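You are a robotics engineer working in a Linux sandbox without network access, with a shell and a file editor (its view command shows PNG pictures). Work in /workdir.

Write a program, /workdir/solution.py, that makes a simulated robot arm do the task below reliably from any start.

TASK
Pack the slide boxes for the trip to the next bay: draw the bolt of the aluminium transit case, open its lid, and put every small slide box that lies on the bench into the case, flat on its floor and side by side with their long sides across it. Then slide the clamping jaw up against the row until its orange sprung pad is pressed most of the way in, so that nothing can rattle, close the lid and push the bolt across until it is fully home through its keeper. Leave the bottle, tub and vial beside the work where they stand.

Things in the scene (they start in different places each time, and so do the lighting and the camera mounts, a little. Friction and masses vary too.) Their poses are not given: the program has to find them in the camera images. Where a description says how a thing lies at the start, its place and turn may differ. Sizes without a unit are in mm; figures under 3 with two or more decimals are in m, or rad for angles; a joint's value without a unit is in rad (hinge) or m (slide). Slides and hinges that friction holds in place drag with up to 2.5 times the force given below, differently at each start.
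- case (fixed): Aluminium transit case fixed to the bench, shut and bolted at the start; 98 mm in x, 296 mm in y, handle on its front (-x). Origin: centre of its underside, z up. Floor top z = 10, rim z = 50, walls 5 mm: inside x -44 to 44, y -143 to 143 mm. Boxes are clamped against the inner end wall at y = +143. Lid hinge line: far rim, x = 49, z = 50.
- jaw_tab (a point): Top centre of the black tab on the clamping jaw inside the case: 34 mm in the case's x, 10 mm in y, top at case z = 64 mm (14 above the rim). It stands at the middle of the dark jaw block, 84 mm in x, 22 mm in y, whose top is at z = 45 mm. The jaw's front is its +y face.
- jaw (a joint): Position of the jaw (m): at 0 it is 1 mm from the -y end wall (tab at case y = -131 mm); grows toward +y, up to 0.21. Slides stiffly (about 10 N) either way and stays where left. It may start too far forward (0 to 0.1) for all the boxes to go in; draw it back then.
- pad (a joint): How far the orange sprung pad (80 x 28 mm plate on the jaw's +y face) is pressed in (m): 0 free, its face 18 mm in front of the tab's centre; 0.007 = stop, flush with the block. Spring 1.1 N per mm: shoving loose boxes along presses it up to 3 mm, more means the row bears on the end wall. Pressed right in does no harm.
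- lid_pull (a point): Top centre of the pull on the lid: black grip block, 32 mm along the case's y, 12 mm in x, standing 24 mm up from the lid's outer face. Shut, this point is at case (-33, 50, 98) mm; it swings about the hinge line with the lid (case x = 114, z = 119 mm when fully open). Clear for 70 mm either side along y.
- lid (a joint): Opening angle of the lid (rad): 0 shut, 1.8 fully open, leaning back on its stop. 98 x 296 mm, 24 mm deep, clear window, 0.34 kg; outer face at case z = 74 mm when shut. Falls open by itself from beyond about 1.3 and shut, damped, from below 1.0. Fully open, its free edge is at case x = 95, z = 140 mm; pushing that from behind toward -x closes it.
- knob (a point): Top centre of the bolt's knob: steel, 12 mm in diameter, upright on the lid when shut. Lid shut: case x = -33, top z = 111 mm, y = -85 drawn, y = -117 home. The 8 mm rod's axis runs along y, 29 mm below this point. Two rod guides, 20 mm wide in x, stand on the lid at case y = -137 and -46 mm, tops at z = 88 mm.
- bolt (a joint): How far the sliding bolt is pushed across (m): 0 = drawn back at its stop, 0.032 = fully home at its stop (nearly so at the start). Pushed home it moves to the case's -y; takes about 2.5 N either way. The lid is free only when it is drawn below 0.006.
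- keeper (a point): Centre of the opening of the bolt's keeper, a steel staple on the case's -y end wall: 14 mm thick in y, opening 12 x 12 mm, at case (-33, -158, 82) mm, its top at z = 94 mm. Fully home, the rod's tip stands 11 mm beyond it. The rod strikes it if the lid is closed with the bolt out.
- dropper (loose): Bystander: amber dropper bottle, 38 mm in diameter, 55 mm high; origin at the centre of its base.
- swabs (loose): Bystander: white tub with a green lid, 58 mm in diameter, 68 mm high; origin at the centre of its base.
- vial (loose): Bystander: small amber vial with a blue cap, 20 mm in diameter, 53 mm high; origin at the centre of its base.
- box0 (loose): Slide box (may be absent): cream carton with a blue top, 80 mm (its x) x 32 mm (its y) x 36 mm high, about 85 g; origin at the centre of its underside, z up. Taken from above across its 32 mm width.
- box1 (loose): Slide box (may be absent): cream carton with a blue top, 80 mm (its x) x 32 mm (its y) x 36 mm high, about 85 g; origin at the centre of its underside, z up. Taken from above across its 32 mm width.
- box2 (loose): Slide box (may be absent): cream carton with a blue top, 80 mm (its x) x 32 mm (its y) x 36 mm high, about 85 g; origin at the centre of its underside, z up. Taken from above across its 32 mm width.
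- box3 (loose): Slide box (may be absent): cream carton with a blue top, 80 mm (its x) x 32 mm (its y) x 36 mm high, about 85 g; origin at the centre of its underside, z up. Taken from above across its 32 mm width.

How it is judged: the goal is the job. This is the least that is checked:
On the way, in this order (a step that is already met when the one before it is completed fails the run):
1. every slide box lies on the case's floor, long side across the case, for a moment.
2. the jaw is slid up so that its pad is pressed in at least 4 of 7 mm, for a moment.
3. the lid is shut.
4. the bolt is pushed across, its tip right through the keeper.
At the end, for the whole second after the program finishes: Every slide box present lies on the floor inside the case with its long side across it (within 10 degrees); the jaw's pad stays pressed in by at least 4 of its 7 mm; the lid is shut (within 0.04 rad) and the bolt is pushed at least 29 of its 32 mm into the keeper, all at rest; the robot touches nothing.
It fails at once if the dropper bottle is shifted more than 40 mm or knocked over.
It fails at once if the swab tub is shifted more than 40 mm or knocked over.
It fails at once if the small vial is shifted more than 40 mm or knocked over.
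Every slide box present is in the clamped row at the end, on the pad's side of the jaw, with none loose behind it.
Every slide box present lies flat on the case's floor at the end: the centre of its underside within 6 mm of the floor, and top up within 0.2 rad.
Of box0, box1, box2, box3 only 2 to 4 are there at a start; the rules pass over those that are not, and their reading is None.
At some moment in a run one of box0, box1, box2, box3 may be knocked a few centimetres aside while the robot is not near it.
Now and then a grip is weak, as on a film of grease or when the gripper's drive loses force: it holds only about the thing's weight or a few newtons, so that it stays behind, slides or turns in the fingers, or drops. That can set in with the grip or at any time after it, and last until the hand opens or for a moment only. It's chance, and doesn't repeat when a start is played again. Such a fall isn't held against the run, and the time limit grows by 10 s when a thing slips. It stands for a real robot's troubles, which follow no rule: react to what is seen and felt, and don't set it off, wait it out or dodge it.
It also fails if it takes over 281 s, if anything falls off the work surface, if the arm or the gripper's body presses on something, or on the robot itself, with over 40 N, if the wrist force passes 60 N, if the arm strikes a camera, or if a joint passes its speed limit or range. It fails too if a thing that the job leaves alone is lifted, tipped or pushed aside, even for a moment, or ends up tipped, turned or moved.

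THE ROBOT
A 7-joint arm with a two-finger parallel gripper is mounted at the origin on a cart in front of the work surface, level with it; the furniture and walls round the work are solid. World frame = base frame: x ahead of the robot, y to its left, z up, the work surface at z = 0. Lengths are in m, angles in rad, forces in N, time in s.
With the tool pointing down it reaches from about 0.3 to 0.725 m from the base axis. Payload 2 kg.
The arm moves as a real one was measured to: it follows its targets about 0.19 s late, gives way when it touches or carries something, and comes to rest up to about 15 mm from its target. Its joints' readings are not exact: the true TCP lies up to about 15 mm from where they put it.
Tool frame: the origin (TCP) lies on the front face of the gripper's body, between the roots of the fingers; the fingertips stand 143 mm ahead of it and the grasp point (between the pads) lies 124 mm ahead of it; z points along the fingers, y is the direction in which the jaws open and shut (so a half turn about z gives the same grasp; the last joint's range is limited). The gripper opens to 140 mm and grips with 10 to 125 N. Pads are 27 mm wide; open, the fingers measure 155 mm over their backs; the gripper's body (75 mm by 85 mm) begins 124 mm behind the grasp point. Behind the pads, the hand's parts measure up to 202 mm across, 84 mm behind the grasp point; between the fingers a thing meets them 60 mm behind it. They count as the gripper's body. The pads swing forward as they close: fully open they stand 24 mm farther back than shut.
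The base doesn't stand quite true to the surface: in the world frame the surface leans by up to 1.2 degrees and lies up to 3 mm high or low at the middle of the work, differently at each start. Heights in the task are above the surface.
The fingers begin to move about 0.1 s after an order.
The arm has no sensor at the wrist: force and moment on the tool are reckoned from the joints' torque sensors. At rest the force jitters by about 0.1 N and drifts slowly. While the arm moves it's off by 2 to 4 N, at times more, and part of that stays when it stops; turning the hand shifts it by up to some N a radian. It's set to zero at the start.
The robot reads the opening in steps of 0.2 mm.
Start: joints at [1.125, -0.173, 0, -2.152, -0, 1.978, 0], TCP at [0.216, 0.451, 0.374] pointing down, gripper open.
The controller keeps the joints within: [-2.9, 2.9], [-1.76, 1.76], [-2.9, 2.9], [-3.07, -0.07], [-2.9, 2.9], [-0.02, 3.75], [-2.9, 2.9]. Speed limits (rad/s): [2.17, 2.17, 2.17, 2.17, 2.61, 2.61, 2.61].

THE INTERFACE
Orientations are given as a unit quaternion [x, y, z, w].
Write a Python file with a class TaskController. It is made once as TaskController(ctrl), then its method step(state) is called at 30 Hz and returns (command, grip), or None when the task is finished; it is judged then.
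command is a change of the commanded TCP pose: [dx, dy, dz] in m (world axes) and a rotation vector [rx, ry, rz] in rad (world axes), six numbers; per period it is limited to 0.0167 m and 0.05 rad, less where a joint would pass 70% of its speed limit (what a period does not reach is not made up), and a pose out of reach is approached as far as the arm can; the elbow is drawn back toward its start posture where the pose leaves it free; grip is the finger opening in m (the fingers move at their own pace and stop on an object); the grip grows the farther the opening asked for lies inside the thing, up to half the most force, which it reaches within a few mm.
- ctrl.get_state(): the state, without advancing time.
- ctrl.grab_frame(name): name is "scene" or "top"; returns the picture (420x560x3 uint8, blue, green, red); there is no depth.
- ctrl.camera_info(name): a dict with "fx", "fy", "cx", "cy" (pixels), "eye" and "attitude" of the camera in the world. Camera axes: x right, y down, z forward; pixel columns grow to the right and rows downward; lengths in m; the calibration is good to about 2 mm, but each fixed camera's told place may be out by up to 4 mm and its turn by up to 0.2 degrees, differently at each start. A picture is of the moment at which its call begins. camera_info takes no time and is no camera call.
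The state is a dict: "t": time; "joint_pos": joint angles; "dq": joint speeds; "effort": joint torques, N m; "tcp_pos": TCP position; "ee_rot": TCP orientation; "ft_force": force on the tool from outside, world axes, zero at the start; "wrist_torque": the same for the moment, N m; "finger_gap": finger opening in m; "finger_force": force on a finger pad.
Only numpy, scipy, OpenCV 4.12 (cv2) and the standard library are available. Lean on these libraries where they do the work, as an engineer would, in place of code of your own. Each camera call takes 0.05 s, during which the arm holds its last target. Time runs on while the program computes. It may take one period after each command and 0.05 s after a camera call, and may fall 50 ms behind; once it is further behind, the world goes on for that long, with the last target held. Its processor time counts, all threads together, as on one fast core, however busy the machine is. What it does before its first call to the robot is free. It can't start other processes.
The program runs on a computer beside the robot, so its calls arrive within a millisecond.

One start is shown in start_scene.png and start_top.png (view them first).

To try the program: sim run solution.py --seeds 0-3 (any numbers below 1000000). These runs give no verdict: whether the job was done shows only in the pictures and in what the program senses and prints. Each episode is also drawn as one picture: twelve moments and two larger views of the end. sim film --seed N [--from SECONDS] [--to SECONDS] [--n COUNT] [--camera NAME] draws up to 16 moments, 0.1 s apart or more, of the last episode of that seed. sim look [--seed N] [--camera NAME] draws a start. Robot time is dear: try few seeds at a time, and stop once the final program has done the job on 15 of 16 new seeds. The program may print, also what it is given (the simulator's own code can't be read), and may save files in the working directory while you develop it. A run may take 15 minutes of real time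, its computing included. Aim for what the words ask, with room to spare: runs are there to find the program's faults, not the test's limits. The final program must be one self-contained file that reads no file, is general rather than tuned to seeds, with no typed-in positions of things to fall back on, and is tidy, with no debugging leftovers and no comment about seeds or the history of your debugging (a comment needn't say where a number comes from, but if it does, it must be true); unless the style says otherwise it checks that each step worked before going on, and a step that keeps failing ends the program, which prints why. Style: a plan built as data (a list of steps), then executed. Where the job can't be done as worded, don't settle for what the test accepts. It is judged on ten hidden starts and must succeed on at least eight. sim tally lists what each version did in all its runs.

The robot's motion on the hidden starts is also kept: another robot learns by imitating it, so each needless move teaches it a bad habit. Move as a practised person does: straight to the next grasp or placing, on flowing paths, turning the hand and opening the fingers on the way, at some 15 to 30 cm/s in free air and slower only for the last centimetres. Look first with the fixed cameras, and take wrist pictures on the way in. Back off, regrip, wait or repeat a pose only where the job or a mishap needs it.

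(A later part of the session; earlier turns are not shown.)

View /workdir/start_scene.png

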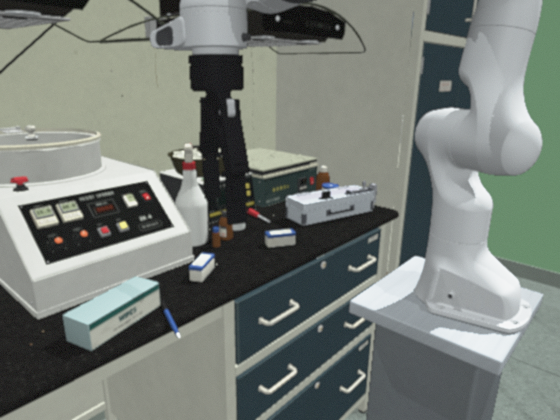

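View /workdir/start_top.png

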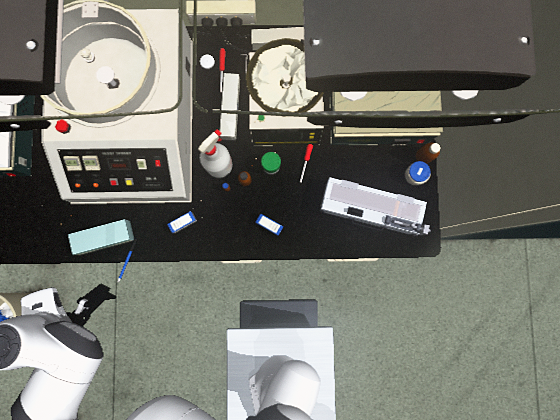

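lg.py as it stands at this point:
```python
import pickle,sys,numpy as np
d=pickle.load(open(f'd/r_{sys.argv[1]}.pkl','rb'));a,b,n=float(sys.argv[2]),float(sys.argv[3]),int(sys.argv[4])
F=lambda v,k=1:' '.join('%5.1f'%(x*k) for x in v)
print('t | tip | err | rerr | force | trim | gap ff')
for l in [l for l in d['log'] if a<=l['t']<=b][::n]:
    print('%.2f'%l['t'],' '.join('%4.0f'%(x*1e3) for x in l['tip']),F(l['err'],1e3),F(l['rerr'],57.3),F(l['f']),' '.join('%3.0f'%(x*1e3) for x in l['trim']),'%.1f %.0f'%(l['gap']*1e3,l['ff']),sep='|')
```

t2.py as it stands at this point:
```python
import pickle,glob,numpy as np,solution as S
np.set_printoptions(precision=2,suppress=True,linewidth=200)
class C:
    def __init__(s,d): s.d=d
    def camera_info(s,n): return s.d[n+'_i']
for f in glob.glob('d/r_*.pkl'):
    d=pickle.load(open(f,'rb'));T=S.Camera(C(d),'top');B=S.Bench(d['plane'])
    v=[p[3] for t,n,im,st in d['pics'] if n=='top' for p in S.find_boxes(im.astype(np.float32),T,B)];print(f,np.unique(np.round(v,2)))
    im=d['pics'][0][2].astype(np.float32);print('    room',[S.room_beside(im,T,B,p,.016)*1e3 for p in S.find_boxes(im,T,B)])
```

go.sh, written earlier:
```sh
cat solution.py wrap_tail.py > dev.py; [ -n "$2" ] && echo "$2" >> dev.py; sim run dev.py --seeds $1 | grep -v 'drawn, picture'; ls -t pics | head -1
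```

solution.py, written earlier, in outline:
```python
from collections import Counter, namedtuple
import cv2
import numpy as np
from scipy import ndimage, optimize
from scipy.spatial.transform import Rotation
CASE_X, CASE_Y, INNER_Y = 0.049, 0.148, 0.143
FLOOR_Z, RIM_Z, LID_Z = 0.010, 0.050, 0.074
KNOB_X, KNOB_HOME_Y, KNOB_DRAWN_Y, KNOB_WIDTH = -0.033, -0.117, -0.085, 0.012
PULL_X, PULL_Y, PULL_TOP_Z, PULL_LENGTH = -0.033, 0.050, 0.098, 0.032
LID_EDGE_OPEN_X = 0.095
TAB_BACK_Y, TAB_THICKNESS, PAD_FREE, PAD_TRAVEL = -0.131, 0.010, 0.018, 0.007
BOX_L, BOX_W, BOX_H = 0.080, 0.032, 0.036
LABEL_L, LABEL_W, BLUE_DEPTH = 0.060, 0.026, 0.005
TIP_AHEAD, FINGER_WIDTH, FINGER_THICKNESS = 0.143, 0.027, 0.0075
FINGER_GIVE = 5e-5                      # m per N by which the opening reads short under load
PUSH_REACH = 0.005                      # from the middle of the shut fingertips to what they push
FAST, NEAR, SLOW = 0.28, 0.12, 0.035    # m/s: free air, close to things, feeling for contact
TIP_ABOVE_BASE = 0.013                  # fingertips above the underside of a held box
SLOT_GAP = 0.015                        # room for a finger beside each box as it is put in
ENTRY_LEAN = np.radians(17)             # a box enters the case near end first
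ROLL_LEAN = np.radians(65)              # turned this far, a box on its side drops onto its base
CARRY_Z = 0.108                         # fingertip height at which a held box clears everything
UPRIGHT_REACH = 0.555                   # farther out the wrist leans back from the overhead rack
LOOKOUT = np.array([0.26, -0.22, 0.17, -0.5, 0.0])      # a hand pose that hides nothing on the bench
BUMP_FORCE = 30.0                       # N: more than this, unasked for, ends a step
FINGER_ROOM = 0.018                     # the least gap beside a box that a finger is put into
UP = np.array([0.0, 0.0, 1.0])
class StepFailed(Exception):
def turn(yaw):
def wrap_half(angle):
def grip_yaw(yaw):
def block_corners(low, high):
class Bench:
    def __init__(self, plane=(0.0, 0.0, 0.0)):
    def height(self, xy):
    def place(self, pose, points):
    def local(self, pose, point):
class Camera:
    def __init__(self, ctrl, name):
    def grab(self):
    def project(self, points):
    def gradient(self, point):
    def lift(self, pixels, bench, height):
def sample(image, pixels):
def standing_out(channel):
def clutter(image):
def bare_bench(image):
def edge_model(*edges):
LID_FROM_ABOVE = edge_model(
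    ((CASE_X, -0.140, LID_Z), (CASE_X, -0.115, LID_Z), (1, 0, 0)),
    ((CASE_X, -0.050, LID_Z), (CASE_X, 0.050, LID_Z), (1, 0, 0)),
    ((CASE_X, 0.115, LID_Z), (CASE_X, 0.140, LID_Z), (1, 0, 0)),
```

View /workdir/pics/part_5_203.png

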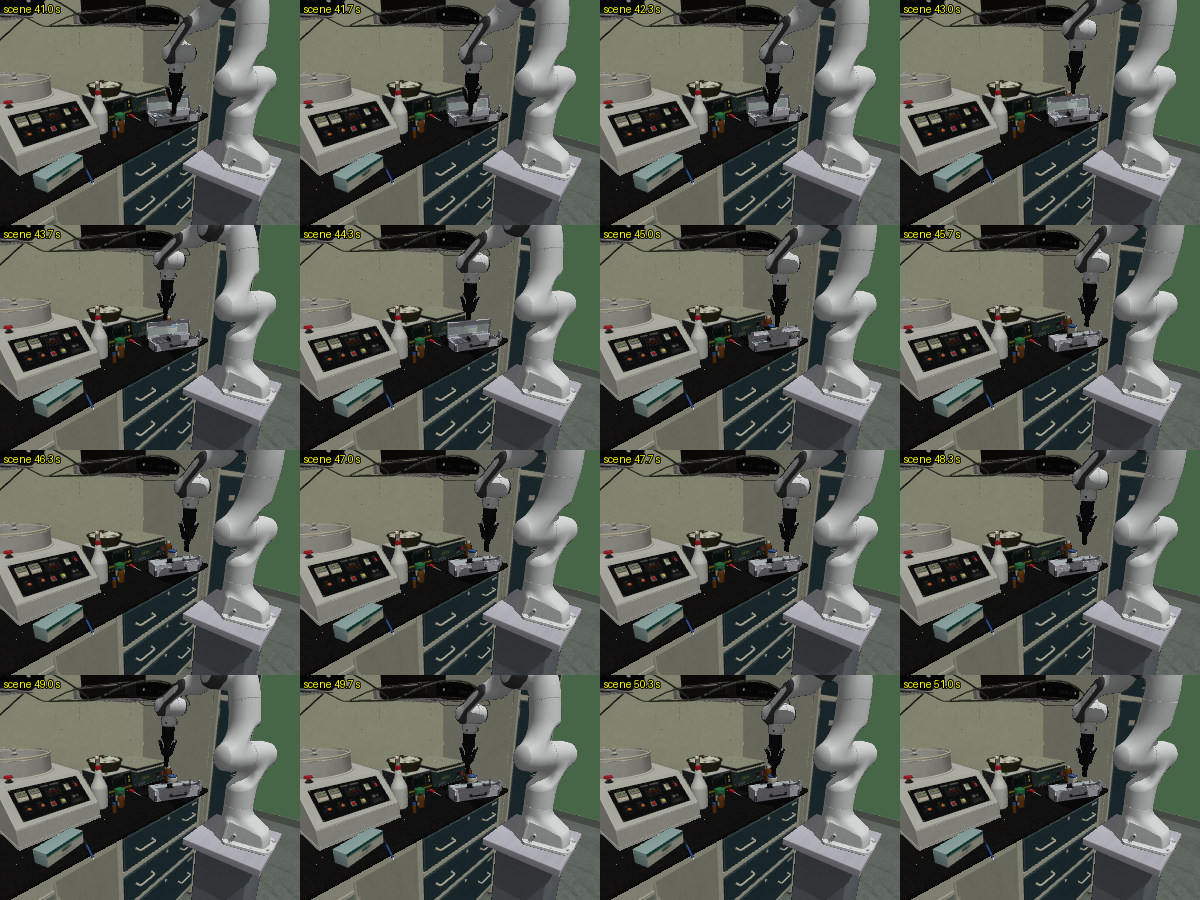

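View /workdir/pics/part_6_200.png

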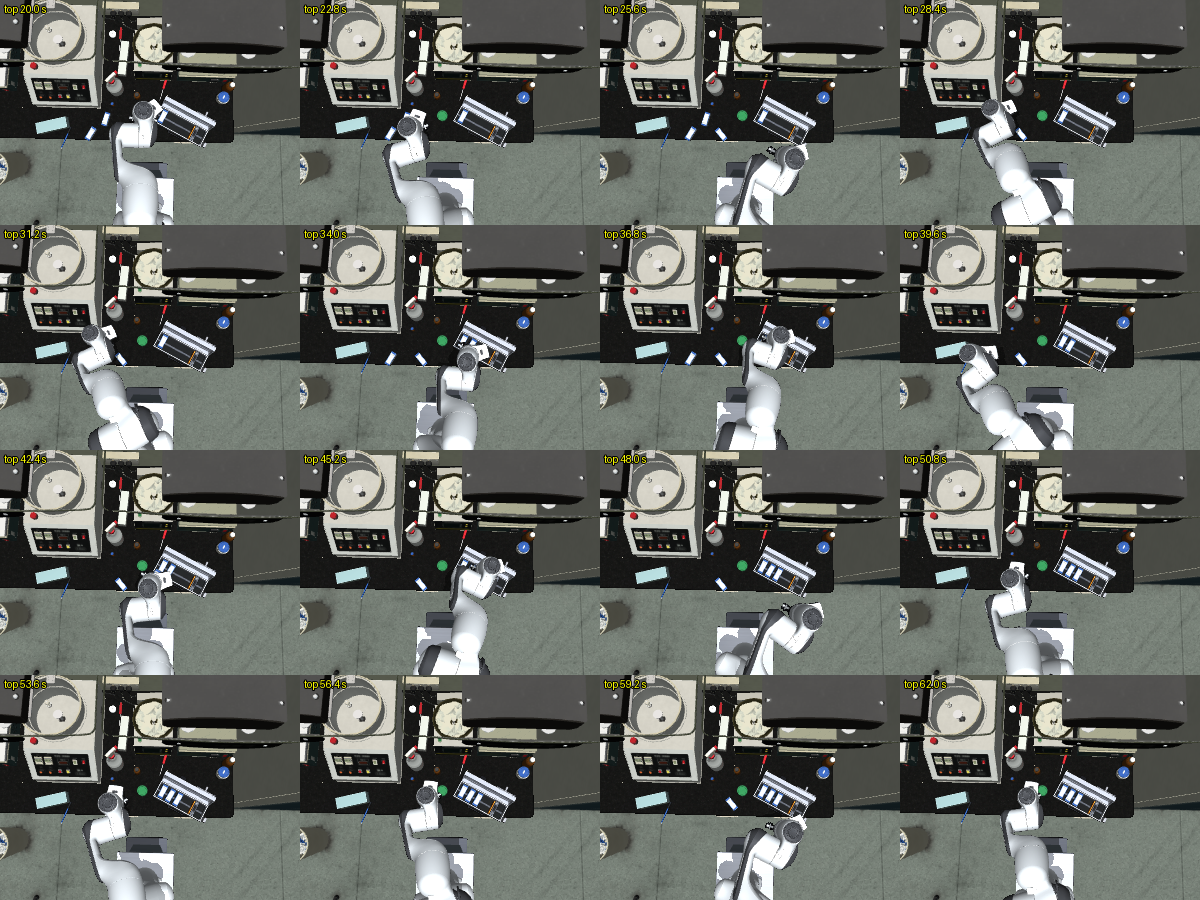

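```bash
cd /workdir && sh go.sh 203; sh go.sh 200; cat pv2.py; ls d/*.pkl | wc -l
```

```text
seed 203: ran (55.86 s, 0.19 s of it while the program computed)
  peaks (forces smoothed over 0.04 s; joint_speed as a share of its limit): {'wrist_N': 30.97, 'joint_speed': 0.57}
  printed:
    47.5 s, close the lid: the lid is not shut
    Done: the boxes are clamped and the case is shut and bolted.
     | 0.0 survey the bench | 0.3 draw the bolt y=-78.9 | 6.7 open the lid off[  3. -12.  -5.] n=3 jaw=0.024 case[ 0.44 -0.2  -0.46] | 12.0 pack box 1 x=-4.2 z=22.9 | 19.1 pack box 2 x=-4.0 z=21.3 | 27.5 pack box 3 x=-5.8 z=20.8 | 37.1 clamp the row y=27.2 | 42.2 close the lid (jaw err 1.2) | 47.9 close the lid (jaw err 1.2) | 50.6 push the bolt home y=-105.5
    key 7d24ef changed px near bystanders 0
1 run
film_75_203.png
seed 200: ran (60.46 s, 0.21 s of it while the program computed)
  peaks (forces smoothed over 0.04 s; joint_speed as a share of its limit): {'wrist_N': 29.34, 'joint_speed': 0.55}
  printed:
    15.0 s, pack box 1: it slipped out of the fingers
    Done: the boxes are clamped and the case is shut and bolted.
     | 0.0 survey the bench | 0.3 draw the bolt | 6.3 open the lid off[ 4. -2. -5.] n=4 jaw=0.046 case[ 0.44 -0.19 -0.47] | 11.6 pack box 1 | 15.0 pack box 1 x=-10.9 z=21.7 | 21.5 pack box 2 x=-10.8 z=22.1 | 29.5 pack box 3 x=-9.4 z=19.6 | 38.3 pack box 4 x=-5.4 z=18.9 | 48.0 clamp the row y=-4.6 | 52.3 close the lid (jaw err 1.4) | 55.4 push the bolt home y=-106.5
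    key b744be changed px near bystanders 0
1 run
film_76_200.png
import pickle,sys,cv2,numpy as np
rows=[]
for a in sys.argv[1:]:
    k,t0=a.split(':');d=pickle.load(open(f'd/r_{k}.pkl','rb'));P=[p for p in d['pics'] if p[0]>=float(t0)]
    i=next(i for i in range(len(P)-1) if P[i][1]=='top' and P[i+1][1]=='scene' and P[i][0]==P[i+1][0])
    z=np.hstack([cv2.resize(im,None,fx=3,fy=3,interpolation=cv2.INTER_CUBIC) for im in(P[i][2][150:280,210:410],P[i+1][2][160:290,230:340])]);cv2.putText(z,'%s %.1f'%(k,P[i][0]),(5,20),0,.7,(0,255,255),2);rows.append(z)
if len(rows)%2: rows.append(rows[0]*0)
cv2.imwrite('d/a.png',np.vstack([np.hstack(rows[i:i+2]) for i in range(0,len(rows),2)]))
55
```

```bash
cd /workdir && cat > lidchk.py <<'E'
import pickle,glob,cv2,numpy as np,sys
import solution as S
class C:
    def __init__(s,d): s.d=d
    def camera_info(s,n): return s.d[n+'_i']
def load(f):
    d=pickle.load(open(f,'rb'))
    if 'top_i' not in d or d.get('case') is None: return None
    d['top']=S.Camera(C(d),'top'); d['scene']=S.Camera(C(d),'scene'); d['bench']=S.Bench(d['plane']); return d
if __name__=='__main__':
    d=load('d/r_7d24ef.pkl'); P=[p for p in d['pics'] if p[1]=='scene']
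    c=d['scene'].project(d['bench'].place(d['case'],[S.PULL_X,S.PULL_Y,S.LID_Z+.005]))
    t=[]
    for p in [P[0]]+P[-23:]:
        im=cv2.resize(cv2.getRectSubPix(p[2],(80,50),tuple(map(float,c))),None,fx=3,fy=3,interpolation=cv2.INTER_CUBIC)
        a=cv2.getRectSubPix(P[0][2].astype(np.float32).mean(2),(25,15),tuple(map(float,c)));b=cv2.getRectSubPix(p[2].astype(np.float32).mean(2),(27,17),tuple(map(float,c)))
        cv2.putText(im,'%.1f %.2f'%(p[0],cv2.matchTemplate(b,a,cv2.TM_CCOEFF_NORMED).max()),(3,14),0,.5,(0,255,255),1);t.append(im)
    cv2.imwrite('d/a.png',np.vstack([np.hstack(t[i:i+6]) for i in range(0,24,6)]))
    d=load('d/r_b744be.pkl'); im=d['pics'][0][2]; m=S.clutter(im.astype(np.float32))
    for b in S.find_boxes(im.astype(np.float32),d['top'],d['bench']): print(b, S.room_beside(m,d['top'],d['bench'],b,.016))
    cv2.imwrite('d/b.png',cv2.resize(np.hstack([im[150:300,150:400],np.dstack([m*255]*3).astype(np.uint8)[150:300,150:400]]),None,fx=3,fy=3,interpolation=0))
E
python3 lidchk.py; python3 lg.py b744be 14 24 5; python3 lg.py b744be 24 48 12
```

View /workdir/d/a.png

View /workdir/d/b.png

```text
[0.38855306 0.14916854 0.52239141 0.991126  ] [0.04 0.04]
[ 0.38619423  0.31038711 -0.50789858  0.99891501] [0.04 0.04]
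[ 0.46960555  0.2291505  -0.26021433  0.98733401] [0.04 0.04]
[ 0.51729907  0.10468216 -0.03457634  1.00099624] [0.034 0.04 ]
t | tip | err | rerr | force | trim | gap ff
14.07| -64  299   13|  1.6  -0.8  -0.0|  0.0   0.1  -0.3|  1.5  -0.8  -0.2|  2   2   2|57.8 0
14.23| -65  299   13|  0.9  -0.2  -0.1| -0.0   0.1  -0.1|  1.5  -1.1   0.3|  2   2   2|43.8 0
14.40| -65  301   14|  0.4   1.6   0.8| -0.0  -0.1   0.1|  1.2  -0.9  -1.7|  2   2   2|29.1 61
14.57| -65  300   13|  0.8   0.1   0.3| -0.1  -0.1   0.0|  0.1  -0.8   2.3|  2   2   2|29.1 62
14.73| -64  299   13|  1.2  -0.6  -1.1| -0.2  -0.1  -0.1|  1.2  -1.8  -1.3|  1   2   2|31.2 7
14.90| -64  300   21|  1.8   0.2  -5.4| -0.0  -0.2  -0.3|  1.0  -1.9  -3.0|  1   2   2|31.2 5
15.17| -59  301   76|  5.8   2.2   3.8|  0.0  -0.6  -0.3|  0.7  -0.3  -0.2|  1   2   2|20.0 0
15.38| -58  292  104|  3.5   4.5   2.4|  0.1  -0.3  -0.1|  0.3   0.8   0.5|  0   1   2|46.5 0
15.55| -58  284  106|  2.7  -2.0  -0.7| -0.1  -0.2  -0.2|  1.2   0.3   0.5| -1   1   1|57.8 0
15.72| -66  291   97| -2.6  -3.7   0.2| -0.1  -0.3   0.2|  1.3   1.0   2.3| -1   1   1|57.8 0
15.88| -70  300   75| -4.4   0.8  -0.5|  0.1  -0.2   0.4|  0.7   2.4  -1.4| -1   1   1|57.8 0
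16.05| -66  299   50| -1.0  -0.8  -4.4|  0.1   0.3  -0.1|  0.3   1.7   0.1| -0   1   2|57.8 0
16.22| -65  298   34|  0.9  -1.5  -3.6|  0.1   0.2  -0.1|  1.1   0.0   0.7| -0   1   3|57.8 0
16.38| -67  300   24| -1.2   0.7   0.4|  0.2   0.1   0.3|  1.2  -0.8   0.5| -0   1   3|57.8 0
16.55| -67  300   16| -1.7   0.7   1.0|  0.2   0.2   0.2|  0.7   0.7   0.2|  0   1   2|57.8 0
16.77| -66  298   13| -0.6  -1.4   0.2|  0.1   0.2   0.0|  0.9   0.6   1.2|  1   1   2|53.7 0
16.93| -67  299   14| -1.1  -0.2   0.6|  0.1   0.2   0.1| -0.2   0.2   0.8|  1   2   2|29.9 40
17.10| -67  300   14| -1.3   0.5   0.8|  0.1   0.1   0.2|  0.5   0.4  -0.0|  2   1   2|29.1 62
17.27| -66  300   14| -0.9  -0.1   0.5|  0.0   0.1   0.1|  0.4   1.0   1.7|  2   1   1|29.1 62
17.43| -65  300   16|  0.3   0.2  -4.0|  0.1  -0.0   0.1| -0.0   0.4  -1.8|  2   1   2|29.1 62
17.60| -63  300   36|  2.7   0.8  -5.2| -0.1  -0.0   0.1| -0.6   0.3  -3.2|  2   1   2|29.1 62
17.77| -59  301   75|  6.2   1.5   2.7| -0.1  -0.6  -0.0|  0.2   1.0  -2.0|  2   1   2|29.1 62
17.93| -53  292  104|  8.3   3.7   6.8|  0.3  -1.1  -0.4|  0.9   1.4  -2.0|  1   1   2|29.1 62
18.10| -44  264  110|  7.0   7.4   2.5|  0.4  -0.7   0.1|  0.6   0.2  -2.5|  1   1   2|29.1 62
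18.27| -27  215  106|  8.7   0.7  -2.8| -0.0  -0.4  -0.1| -0.2  -0.2  -1.4|  1   1   2|29.1 62
18.43| -15  170  107|  6.5  -2.4  -1.9| -0.0  -0.2  -0.2|  1.6  -1.2  -2.7|  1   1   2|29.1 62
18.60|  -7  139  108|  2.1   1.5  -0.1|  0.0  -0.2   0.1| -0.3  -1.7  -1.2|  0   1   2|29.1 62
18.77|  -3  117  102| -0.3  -1.2  -1.9| -0.1   0.1  -0.0| -0.1  -0.4  -1.1|  0   1   2|29.1 62
18.93|  -2  109   91| -2.0  -3.3  -1.3| -0.2   0.1  -0.1|  2.4  -0.9  -1.0|  0   1   2|29.1 62
19.10|  -2  113   77| -2.6   1.0  -0.6| -0.1   0.0   0.0|  2.1  -1.1  -0.1|  1   2   2|29.1 62
19.27|  -2  113   63| -2.0   1.4  -2.3| -0.1   0.2   0.0|  0.3   0.1  -0.8|  2   1   3|29.1 62
19.43|  -3  111   59|  0.6  -0.8  -2.1| -0.2   0.2  -0.1|  1.0  -0.3  -1.4|  2   1   4|29.1 62
19.60|  -8  114   58|  1.5   1.6  -2.5| -0.1   0.3   0.0|  1.6  -0.9  -1.9|  1   1   4|29.1 62
19.77| -11  115   61|  0.0   3.4   0.5|  0.1  -0.2   0.1|  3.2  -0.5  -2.3| -0  -0   5|29.1 62
19.93| -11  113   64| -0.5   1.2   3.6|  0.2  -0.6  -0.1|  0.8   0.4  -1.3|  0  -1   4|29.1 62
20.10| -11  111   62| -0.4  -1.4   2.0|  0.1  -0.5  -0.3|  2.6   1.2   0.1|  0  -1   3|29.1 62
20.27| -10  107   59| -0.2  -5.0   2.3| -0.4  -0.4  -0.3|  3.4  -0.5   0.4|  1   0   2|29.1 62
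20.43|  -8  105   53| -0.3  -6.6   3.0| -0.6  -0.3  -0.3|  3.2  -0.7   1.2|  1   2   1|29.1 62
20.60|  -7  108   44| -0.9  -4.0   1.3| -0.4  -0.1  -0.2|  3.7  -0.0  -0.0|  1   4   0|29.1 62
20.77|  -7  111   34| -2.2  -1.0  -2.1| -0.1   0.0  -0.3|  1.9  -0.4   0.5|  1   5   1|29.1 62
20.93|  -6  113   26| -2.3   1.2  -4.2|  0.0   0.0  -0.2|  1.8   0.5  -1.0|  2   5   2|29.1 62
21.10|  -3  114   23|  0.0   2.1  -1.3|  0.1  -0.2  -0.1|  1.9   0.7  -0.3|  2   4   3|29.1 62
21.27|  -4  114   22| -0.3   2.0   3.6|  0.0  -0.1  -0.1|  1.6   0.5   4.5|  2   3   2|29.1 62
21.43|  -4  114   22| -0.1   2.0  -0.0|  0.0  -0.1  -0.1|  0.7   0.7   0.3|  3   2   0|35.0 0
21.70|  -3  113   21|  0.1   0.8  -0.3|  0.0  -0.1  -0.2|  1.3   1.5   0.2|  3   2   0|38.9 0
21.87|  -3  113   22|  0.3   0.6  -2.3|  0.0  -0.0  -0.2|  1.1   1.1  -0.5|  3   2   0|38.9 0
22.03|  -2  113   34|  1.9   1.3  -5.1| -0.1   0.3  -0.2| -1.0   0.6  -3.5|  2   2   1|38.9 0
22.20|  -0  115   66|  4.7   1.7  -0.5|  0.1   0.2   0.9|  0.5   0.6   0.3|  2   1   1|38.9 0
22.37| -13  125   93|  6.1  -0.3   4.8|  0.2  -0.1   0.5|  1.8  -2.2   0.7|  2   1   1|59.2 0
22.53| -43  151   98|  5.0   0.6   1.3|  0.0   0.1  -0.2| -0.3   0.4  -1.4|  2   1   1|59.9 0
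22.70| -83  184   97|  0.7   4.1  -2.4| -0.1   0.6  -0.3|  1.2  -1.5  -1.6|  2   1   1|59.9 0
22.87|-117  213  101|  1.8   2.5  -1.2| -0.1   0.4  -0.3| -0.8  -0.8  -0.5|  2   1   1|59.9 0
23.08|-157  245  104|  4.1  -1.5  -1.0|  0.0   0.1  -1.4|  0.2  -1.5  -1.0|  2   1   1|59.9 0
23.25|-184  269  104|  1.9   1.8  -0.7|  0.0   0.1  -0.2| -1.2   2.2  -0.1|  1   1   1|59.9 0
23.42|-199  281   94| -2.0   4.1   1.3|  0.2  -0.2   0.4| -1.7   1.3   0.9|  1   1   1|59.9 0
23.58|-201  279   71| -1.2  -0.4  -0.5|  0.3  -0.1  -0.1|  0.0  -0.7   0.8|  2   1   1|59.9 0
23.75|-200  278   48| -0.2  -1.9  -3.1|  0.0   0.3   0.1| -0.1  -1.4  -0.1|  2   1   1|59.9 0
23.92|-199  280   34|  1.1   0.0  -1.8|  0.1   0.2   0.4| -0.4  -0.7  -0.1|  2   1   2|59.9 0
t | tip | err | rerr | force | trim | gap ff
24.02|-199  279   27|  1.3  -0.1  -0.3|  0.2   0.2   0.4|  0.6  -0.6   1.1|  1   1   2|59.9 0
24.47|-200  280   13| -0.3   0.1   0.3|  0.1   0.3   0.3|  0.1  -0.3   1.6|  1   1   1|45.9 0
24.87|-200  280   14| -0.0   0.5   0.9|  0.1   0.2   0.1|  0.9   0.1   0.4|  1   1   1|28.9 62
25.27|-199  280   35|  0.4   0.1  -5.9| -0.4   0.4   0.2|  0.5  -0.6  -2.6|  1   1   1|28.9 62
25.67|-182  267  107|  2.2   4.3   3.9|  0.3  -0.7  -0.2| -2.0   3.3  -1.1|  1   0   1|28.9 62
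26.07|-108  185  106|  5.5  -0.9  -2.2|  0.1  -0.2   0.2| -0.1  -0.8  -2.2|  0   0   1|28.9 62
26.47| -39  107  111| -0.2   0.9   1.8|  0.1  -0.5   0.4| -0.1   0.8  -1.7|  0   0   1|28.9 62
26.87|  -5   65   96| -3.9  -0.7  -2.2| -0.0   0.0   0.2|  0.7   0.3  -1.9|  1   1   1|28.9 63
27.27|  -1   65   64| -0.5  -0.1  -2.0| -0.1   0.2  -0.0|  3.1   0.9  -1.6|  2   1   2|28.9 63
27.67|  -9   67   58|  2.4   1.9  -2.3|  0.0   0.3   0.0|  4.4  -1.1  -2.3|  1  -0   4|28.9 62
28.07| -11   66   64| -0.6   0.7   4.3|  0.3  -0.7  -0.1|  3.5  -0.2   0.6|  0  -1   1|28.9 62
28.47|  -8   59   54|  0.4  -6.0   2.0| -0.6  -0.2  -0.4|  2.5  -1.4   3.2|  0   1  -0|28.9 63
28.87|  -6   64   32| -2.4  -0.9  -2.8| -0.1   0.1  -0.3| -0.5   0.1  -1.5|  1   3  -1|28.9 62
29.27|  -3   66   22|  0.2   0.7   1.6| -0.0  -0.1  -0.2| -0.6   1.2   3.5|  2   3   1|28.9 63
29.77|  -3   66   22|  0.1   0.7  -0.4| -0.0  -0.1  -0.2|  0.2   1.2   0.2|  2   2   0|38.9 0
30.17|   1   67   60|  4.6   0.9  -1.6| -0.1   0.2  -0.1|  0.6  -0.6  -1.6|  1   2   1|38.9 0
30.57| -32  127   95|  2.1   0.9  -0.6|  0.3   0.3  -0.2|  1.7  -0.3  -2.9|  1   2   1|59.9 0
30.97| -82  226   98|  1.7   0.2  -2.3|  0.2   0.2  -0.1|  0.2  -0.8  -1.8|  1   2   1|59.9 0
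31.42|-140  334  106| -1.7  -1.6   0.7|  0.5   0.0   0.4| -1.5   1.3  -1.2|  1   2   1|59.9 0
31.82|-169  389   89| -5.0   3.1   0.0|  0.2   0.2   0.6| -1.2   2.3   0.9|  1   2   1|59.9 0
32.22|-162  386   37|  2.4  -2.0  -4.1| -0.0   0.5   0.1| -0.4  -2.5  -0.2|  1   3   2|59.9 0
32.62|-163  387   15|  0.9  -0.6   0.5|  0.0   0.2  -0.0| -2.2  -1.0  -1.8|  1   2   2|59.9 0
33.07|-165  389   13| -0.4   0.9   0.5| -0.1   0.0   0.3| -2.5  -0.9  -2.2|  1   2   2|29.1 62
33.47|-163  388   14|  0.9   0.4  -2.9| -0.0  -0.0  -0.1| -2.2  -1.1  -3.5|  1   2   2|29.1 62
33.87|-159  389   83|  4.6   2.6   4.1|  0.1  -0.5  -0.4|  0.2   0.4   0.4|  0   2   2|29.1 62
34.27|-132  327  107|  3.1   5.0  -1.4|  0.1   0.0   0.2| -0.0   3.0  -0.9| -0   2   2|29.1 62
34.67| -88  223  109|  2.1   2.8   0.5|  0.2  -0.1   0.2|  0.2   2.0  -3.5| -1   2   2|29.1 62
35.07| -43  120  108|  2.5   1.4  -1.2|  0.2   0.0   0.2| -0.9   0.9  -1.6| -1   2   2|29.1 62
35.47|  -9   34  108| -0.8  -0.5   0.2|  0.1   0.0   0.1| -0.5  -0.5  -3.3| -1   1   2|29.1 62
35.87|  -2   18   79| -2.7  -0.3  -1.9| -0.0   0.2   0.1|  0.8   1.4  -2.3|  0   2   2|29.1 62
36.27|  -4   18   59|  0.7  -0.3  -1.2| -0.3   0.2   0.4|  3.1   1.1  -1.2|  1   2   4|29.1 62
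36.67| -10   18   64| -0.9   0.4   3.5|  0.0  -0.6   0.2|  3.9  -0.7  -1.2|  0   2   4|29.1 62
37.07|  -8   14   58| -0.1  -4.0   2.0| -0.1  -0.2  -0.4|  2.5  -0.8   0.4|  1   3   1|29.1 62
37.47|  -6   16   40| -1.7  -1.6   0.1| -0.1   0.0  -0.2|  1.4  -0.4   1.1|  1   6  -0|29.1 62
37.87|  -2   20   23|  0.1   2.2  -2.6|  0.1  -0.1  -0.1|  1.4   0.7  -0.1|  3   4   2|29.1 62
38.27|  -3   19   20| -0.7   0.8  -0.1|  0.1   0.2  -0.1|  2.1  -0.3   0.9|  3   4   0|38.6 0
38.77|   0   20   25|  1.9   1.5  -4.7|  0.2   0.1  -0.1|  1.0  -1.2  -1.5|  3   3   1|38.9 0
39.17|  -7   36   92|  5.4   2.4   4.7|  0.6  -0.1   0.3| -1.1  -1.2  -0.6|  3   2   1|59.2 0
39.57| -68  122   94|  1.7   4.4  -2.5|  0.0   0.5  -0.0| -1.3   0.5  -0.5|  3   2   1|59.9 0
39.97|-130  210   99|  2.2   0.1  -1.4|  0.1   0.2  -0.2|  0.7  -0.8  -0.1|  2   2   1|59.9 0
40.37|-193  300  105|  2.0  -2.5   1.5|  0.3  -0.6  -0.1| -1.5  -1.2  -1.0|  2   2   1|59.9 0
40.82|-256  394  106|  2.8  -2.8  -1.0|  0.4  -0.3   0.4| -1.2   0.9  -1.5|  2   2   1|59.9 0
41.22|-276  422   70| -0.4   0.0  -1.8|  0.0   0.1   0.2| -0.9   0.8  -3.0|  2   2   1|59.9 0
41.62|-276  423   29| -0.6   0.9  -0.7| -0.0   0.2   0.2|  1.0   0.2  -0.4|  2   3   2|59.9 0
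42.07|-274  420   13|  1.9  -1.4  -0.4| -0.2   0.1  -0.0|  1.8  -0.6   0.4|  1   3   2|55.8 0
42.47|-274  421   13|  2.0  -0.6   0.3| -0.2  -0.2   0.2|  0.3  -1.8  -0.8|  0   3   2|29.1 62
42.87|-275  423   24|  0.4   1.0  -6.2| -0.1  -0.0  -0.3| -0.4  -1.4  -4.7| -1   3   2|29.1 62
43.27|-266  414  103|  2.8   3.2   5.4|  0.2  -0.5  -0.3|  0.3   0.4  -0.3| -1   3   2|29.1 62
43.67|-215  330  106|  3.6   1.7  -1.8| -0.2   0.2  -0.1| -1.3  -1.1  -1.9| -1   3   2|29.1 62
44.07|-162  237  108| -0.3   3.0  -0.1|  0.1   0.1   0.1| -1.4   1.5  -1.6| -1   2   2|29.1 62
44.47|-103  142  109|  0.6   3.2  -0.1|  0.2   0.1   0.2| -0.4   0.2  -2.8| -1   2   2|29.1 62
44.87| -47   48  111| -1.5   4.0   2.3|  0.7  -0.4   0.3|  0.0   0.3  -2.1| -1   2   2|29.1 62
45.27|  -7  -23  106| -2.4  -0.9   0.9|  0.1  -0.2  -0.1|  0.3  -0.3  -0.3| -1   2   2|29.1 62
45.67|  -1  -27   72| -1.6   1.7  -1.5|  0.2   0.3  -0.2| -0.5   1.1  -0.6|  0   1   2|29.1 62
46.07|  -5  -29   59|  2.5  -0.4  -0.9| -0.3   0.1  -0.2|  1.8  -0.1  -1.1|  1   1   3|29.1 62
46.47|  -6  -30   61| -0.6  -0.8   1.8|  0.5  -0.4  -0.1|  2.0  -0.2   0.4|  0   2   2|29.1 62
46.87|  -3  -32   50| -1.6  -3.3   3.1| -0.1  -0.1  -0.1|  3.1   0.3   1.8|  1   3  -0|29.1 62
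47.27|  -1  -26   27| -2.8   3.3  -4.5| -0.1   0.2   0.1|  1.3  -0.3  -1.2|  3   3   1|29.1 62
47.67|   2  -29   19| -0.6   0.0   1.8|  0.0   0.2  -0.0| -3.4  -2.0   8.3|  3   3   2|29.1 63
```

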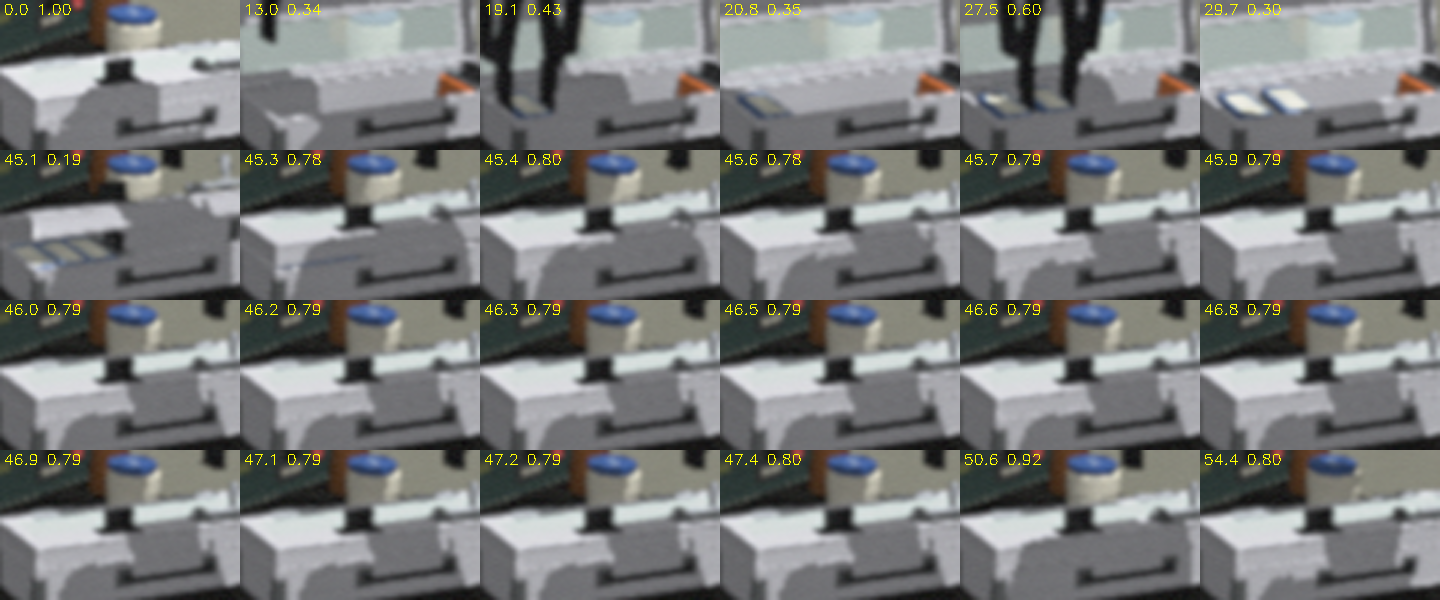

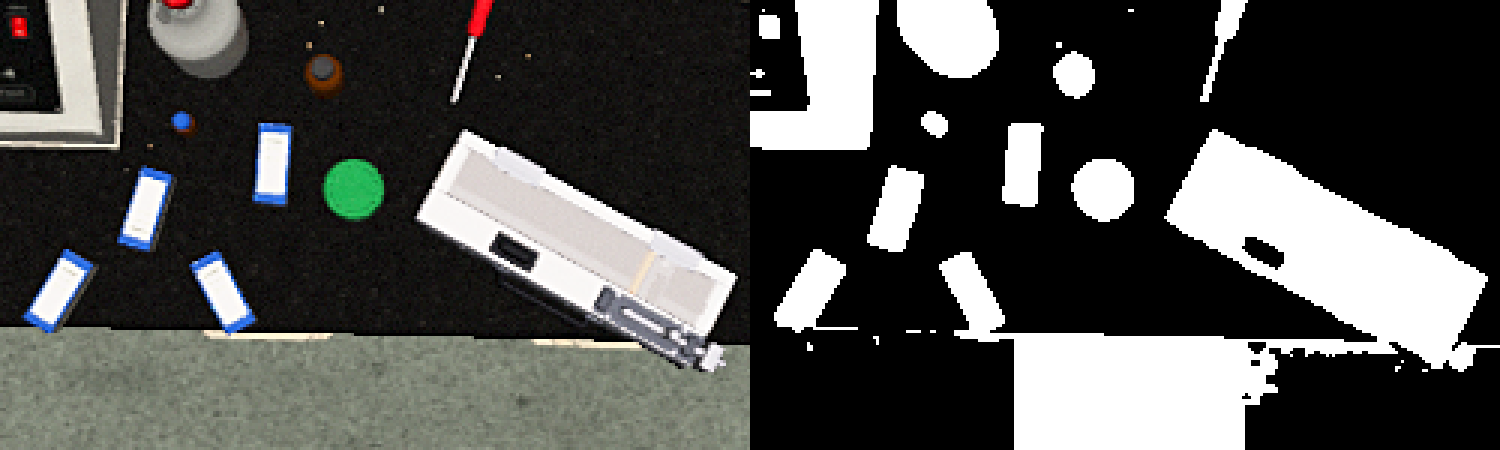

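```bash
cd /workdir && cat > t2.py <<'E'
from lidchk import *
import itertools
def score(im,bg,c,mode):
    def f(a):
        g=a.astype(np.float32).mean(2)
        return g if mode==0 else np.minimum(g,mode)
    a=cv2.getRectSubPix(f(bg),(25,15),c);b=cv2.getRectSubPix(f(im),(27,17),c)
    return cv2.matchTemplate(b,a,cv2.TM_CCOEFF_NORMED).max()
modes=(0,120,100,85,70)
R=[];tiles=[]
for f in sorted(glob.glob('d/r_*.pkl')):
    d=load(f)
    if not d: continue
    P=[p for p in d['pics'] if p[1]=='scene']
    c=tuple(map(float,d['scene'].project(d['bench'].place(d['case'],[S.PULL_X,S.PULL_Y,S.LID_Z+.005]))))
    for p in P[1:]:
        R.append([score(p[2],P[0][2],c,m) for m in modes]); tiles.append((f[4:10],p[0],cv2.getRectSubPix(p[2],(60,40),c)))
R=np.array(R); print(len(R))
for i,m in enumerate(modes): print(m,np.histogram(R[:,i],[-1,.3,.4,.5,.6,.65,.7,.75,.8,.85,.9,.95,1.01])[0])
idx=[i for i in np.argsort(R[:,3]) if .5<R[i,3]<.95]
print(len(idx)); idx=[idx[int(k)] for k in np.linspace(0,len(idx)-1,48)]
T=[]
for i in idx:
    im=cv2.resize(tiles[i][2],None,fx=3,fy=3);cv2.putText(im,'%.2f %.2f %.2f'%(R[i,0],R[i,3],R[i,4]),(3,114),0,.5,(0,255,255),1);T.append(im)
cv2.imwrite('d/a.png',np.vstack([np.hstack(T[i:i+8]) for i in range(0,48,8)]))
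T=[]
for f in sorted(glob.glob('d/r_*.pkl')):
    d=load(f)
    if not d: continue
    im=d['pics'][0][2]; I=im.astype(np.float32)
    around=np.any([S.box_silhouette(d['top'],d['bench'],b,im.shape,.02) for b in S.find_boxes(I,d['top'],d['bench'])],0)
    bare=cv2.morphologyEx(S.bare_bench(I).astype(np.uint8),cv2.MORPH_OPEN,np.ones((3,3),np.uint8))
    labels=cv2.connectedComponents(bare)[1]
    patch=labels==np.bincount(labels[around&(bare>0)]).argmax()
    h=cv2.convexHull(cv2.findNonZero(patch.astype(np.uint8)))
    o=im.copy();cv2.polylines(o,[h],True,(0,0,255),2);T.append(cv2.resize(o,None,fx=.4,fy=.4,interpolation=cv2.INTER_AREA))
while len(T)%7:T.append(T[0]*0)
cv2.imwrite('d/b.png',np.vstack([np.hstack(T[i:i+7]) for i in range(0,len(T),7)]))
E
python3 t2.py
```

View /workdir/d/a.png

View /workdir/d/b.png

```text
250
0 [158   6   3   3   3   0   0  14   6   3  10  44]
120 [167   3   1   2   0   0   0   0   1   1  24  51]
100 [168   2   1   2   0   0   0   0   1   1  22  53]
85 [169   1   3   0   0   0   0   0   1   1  19  56]
70 [170   0   3   0   0   0   0   0   1   1  21  54]
21
```

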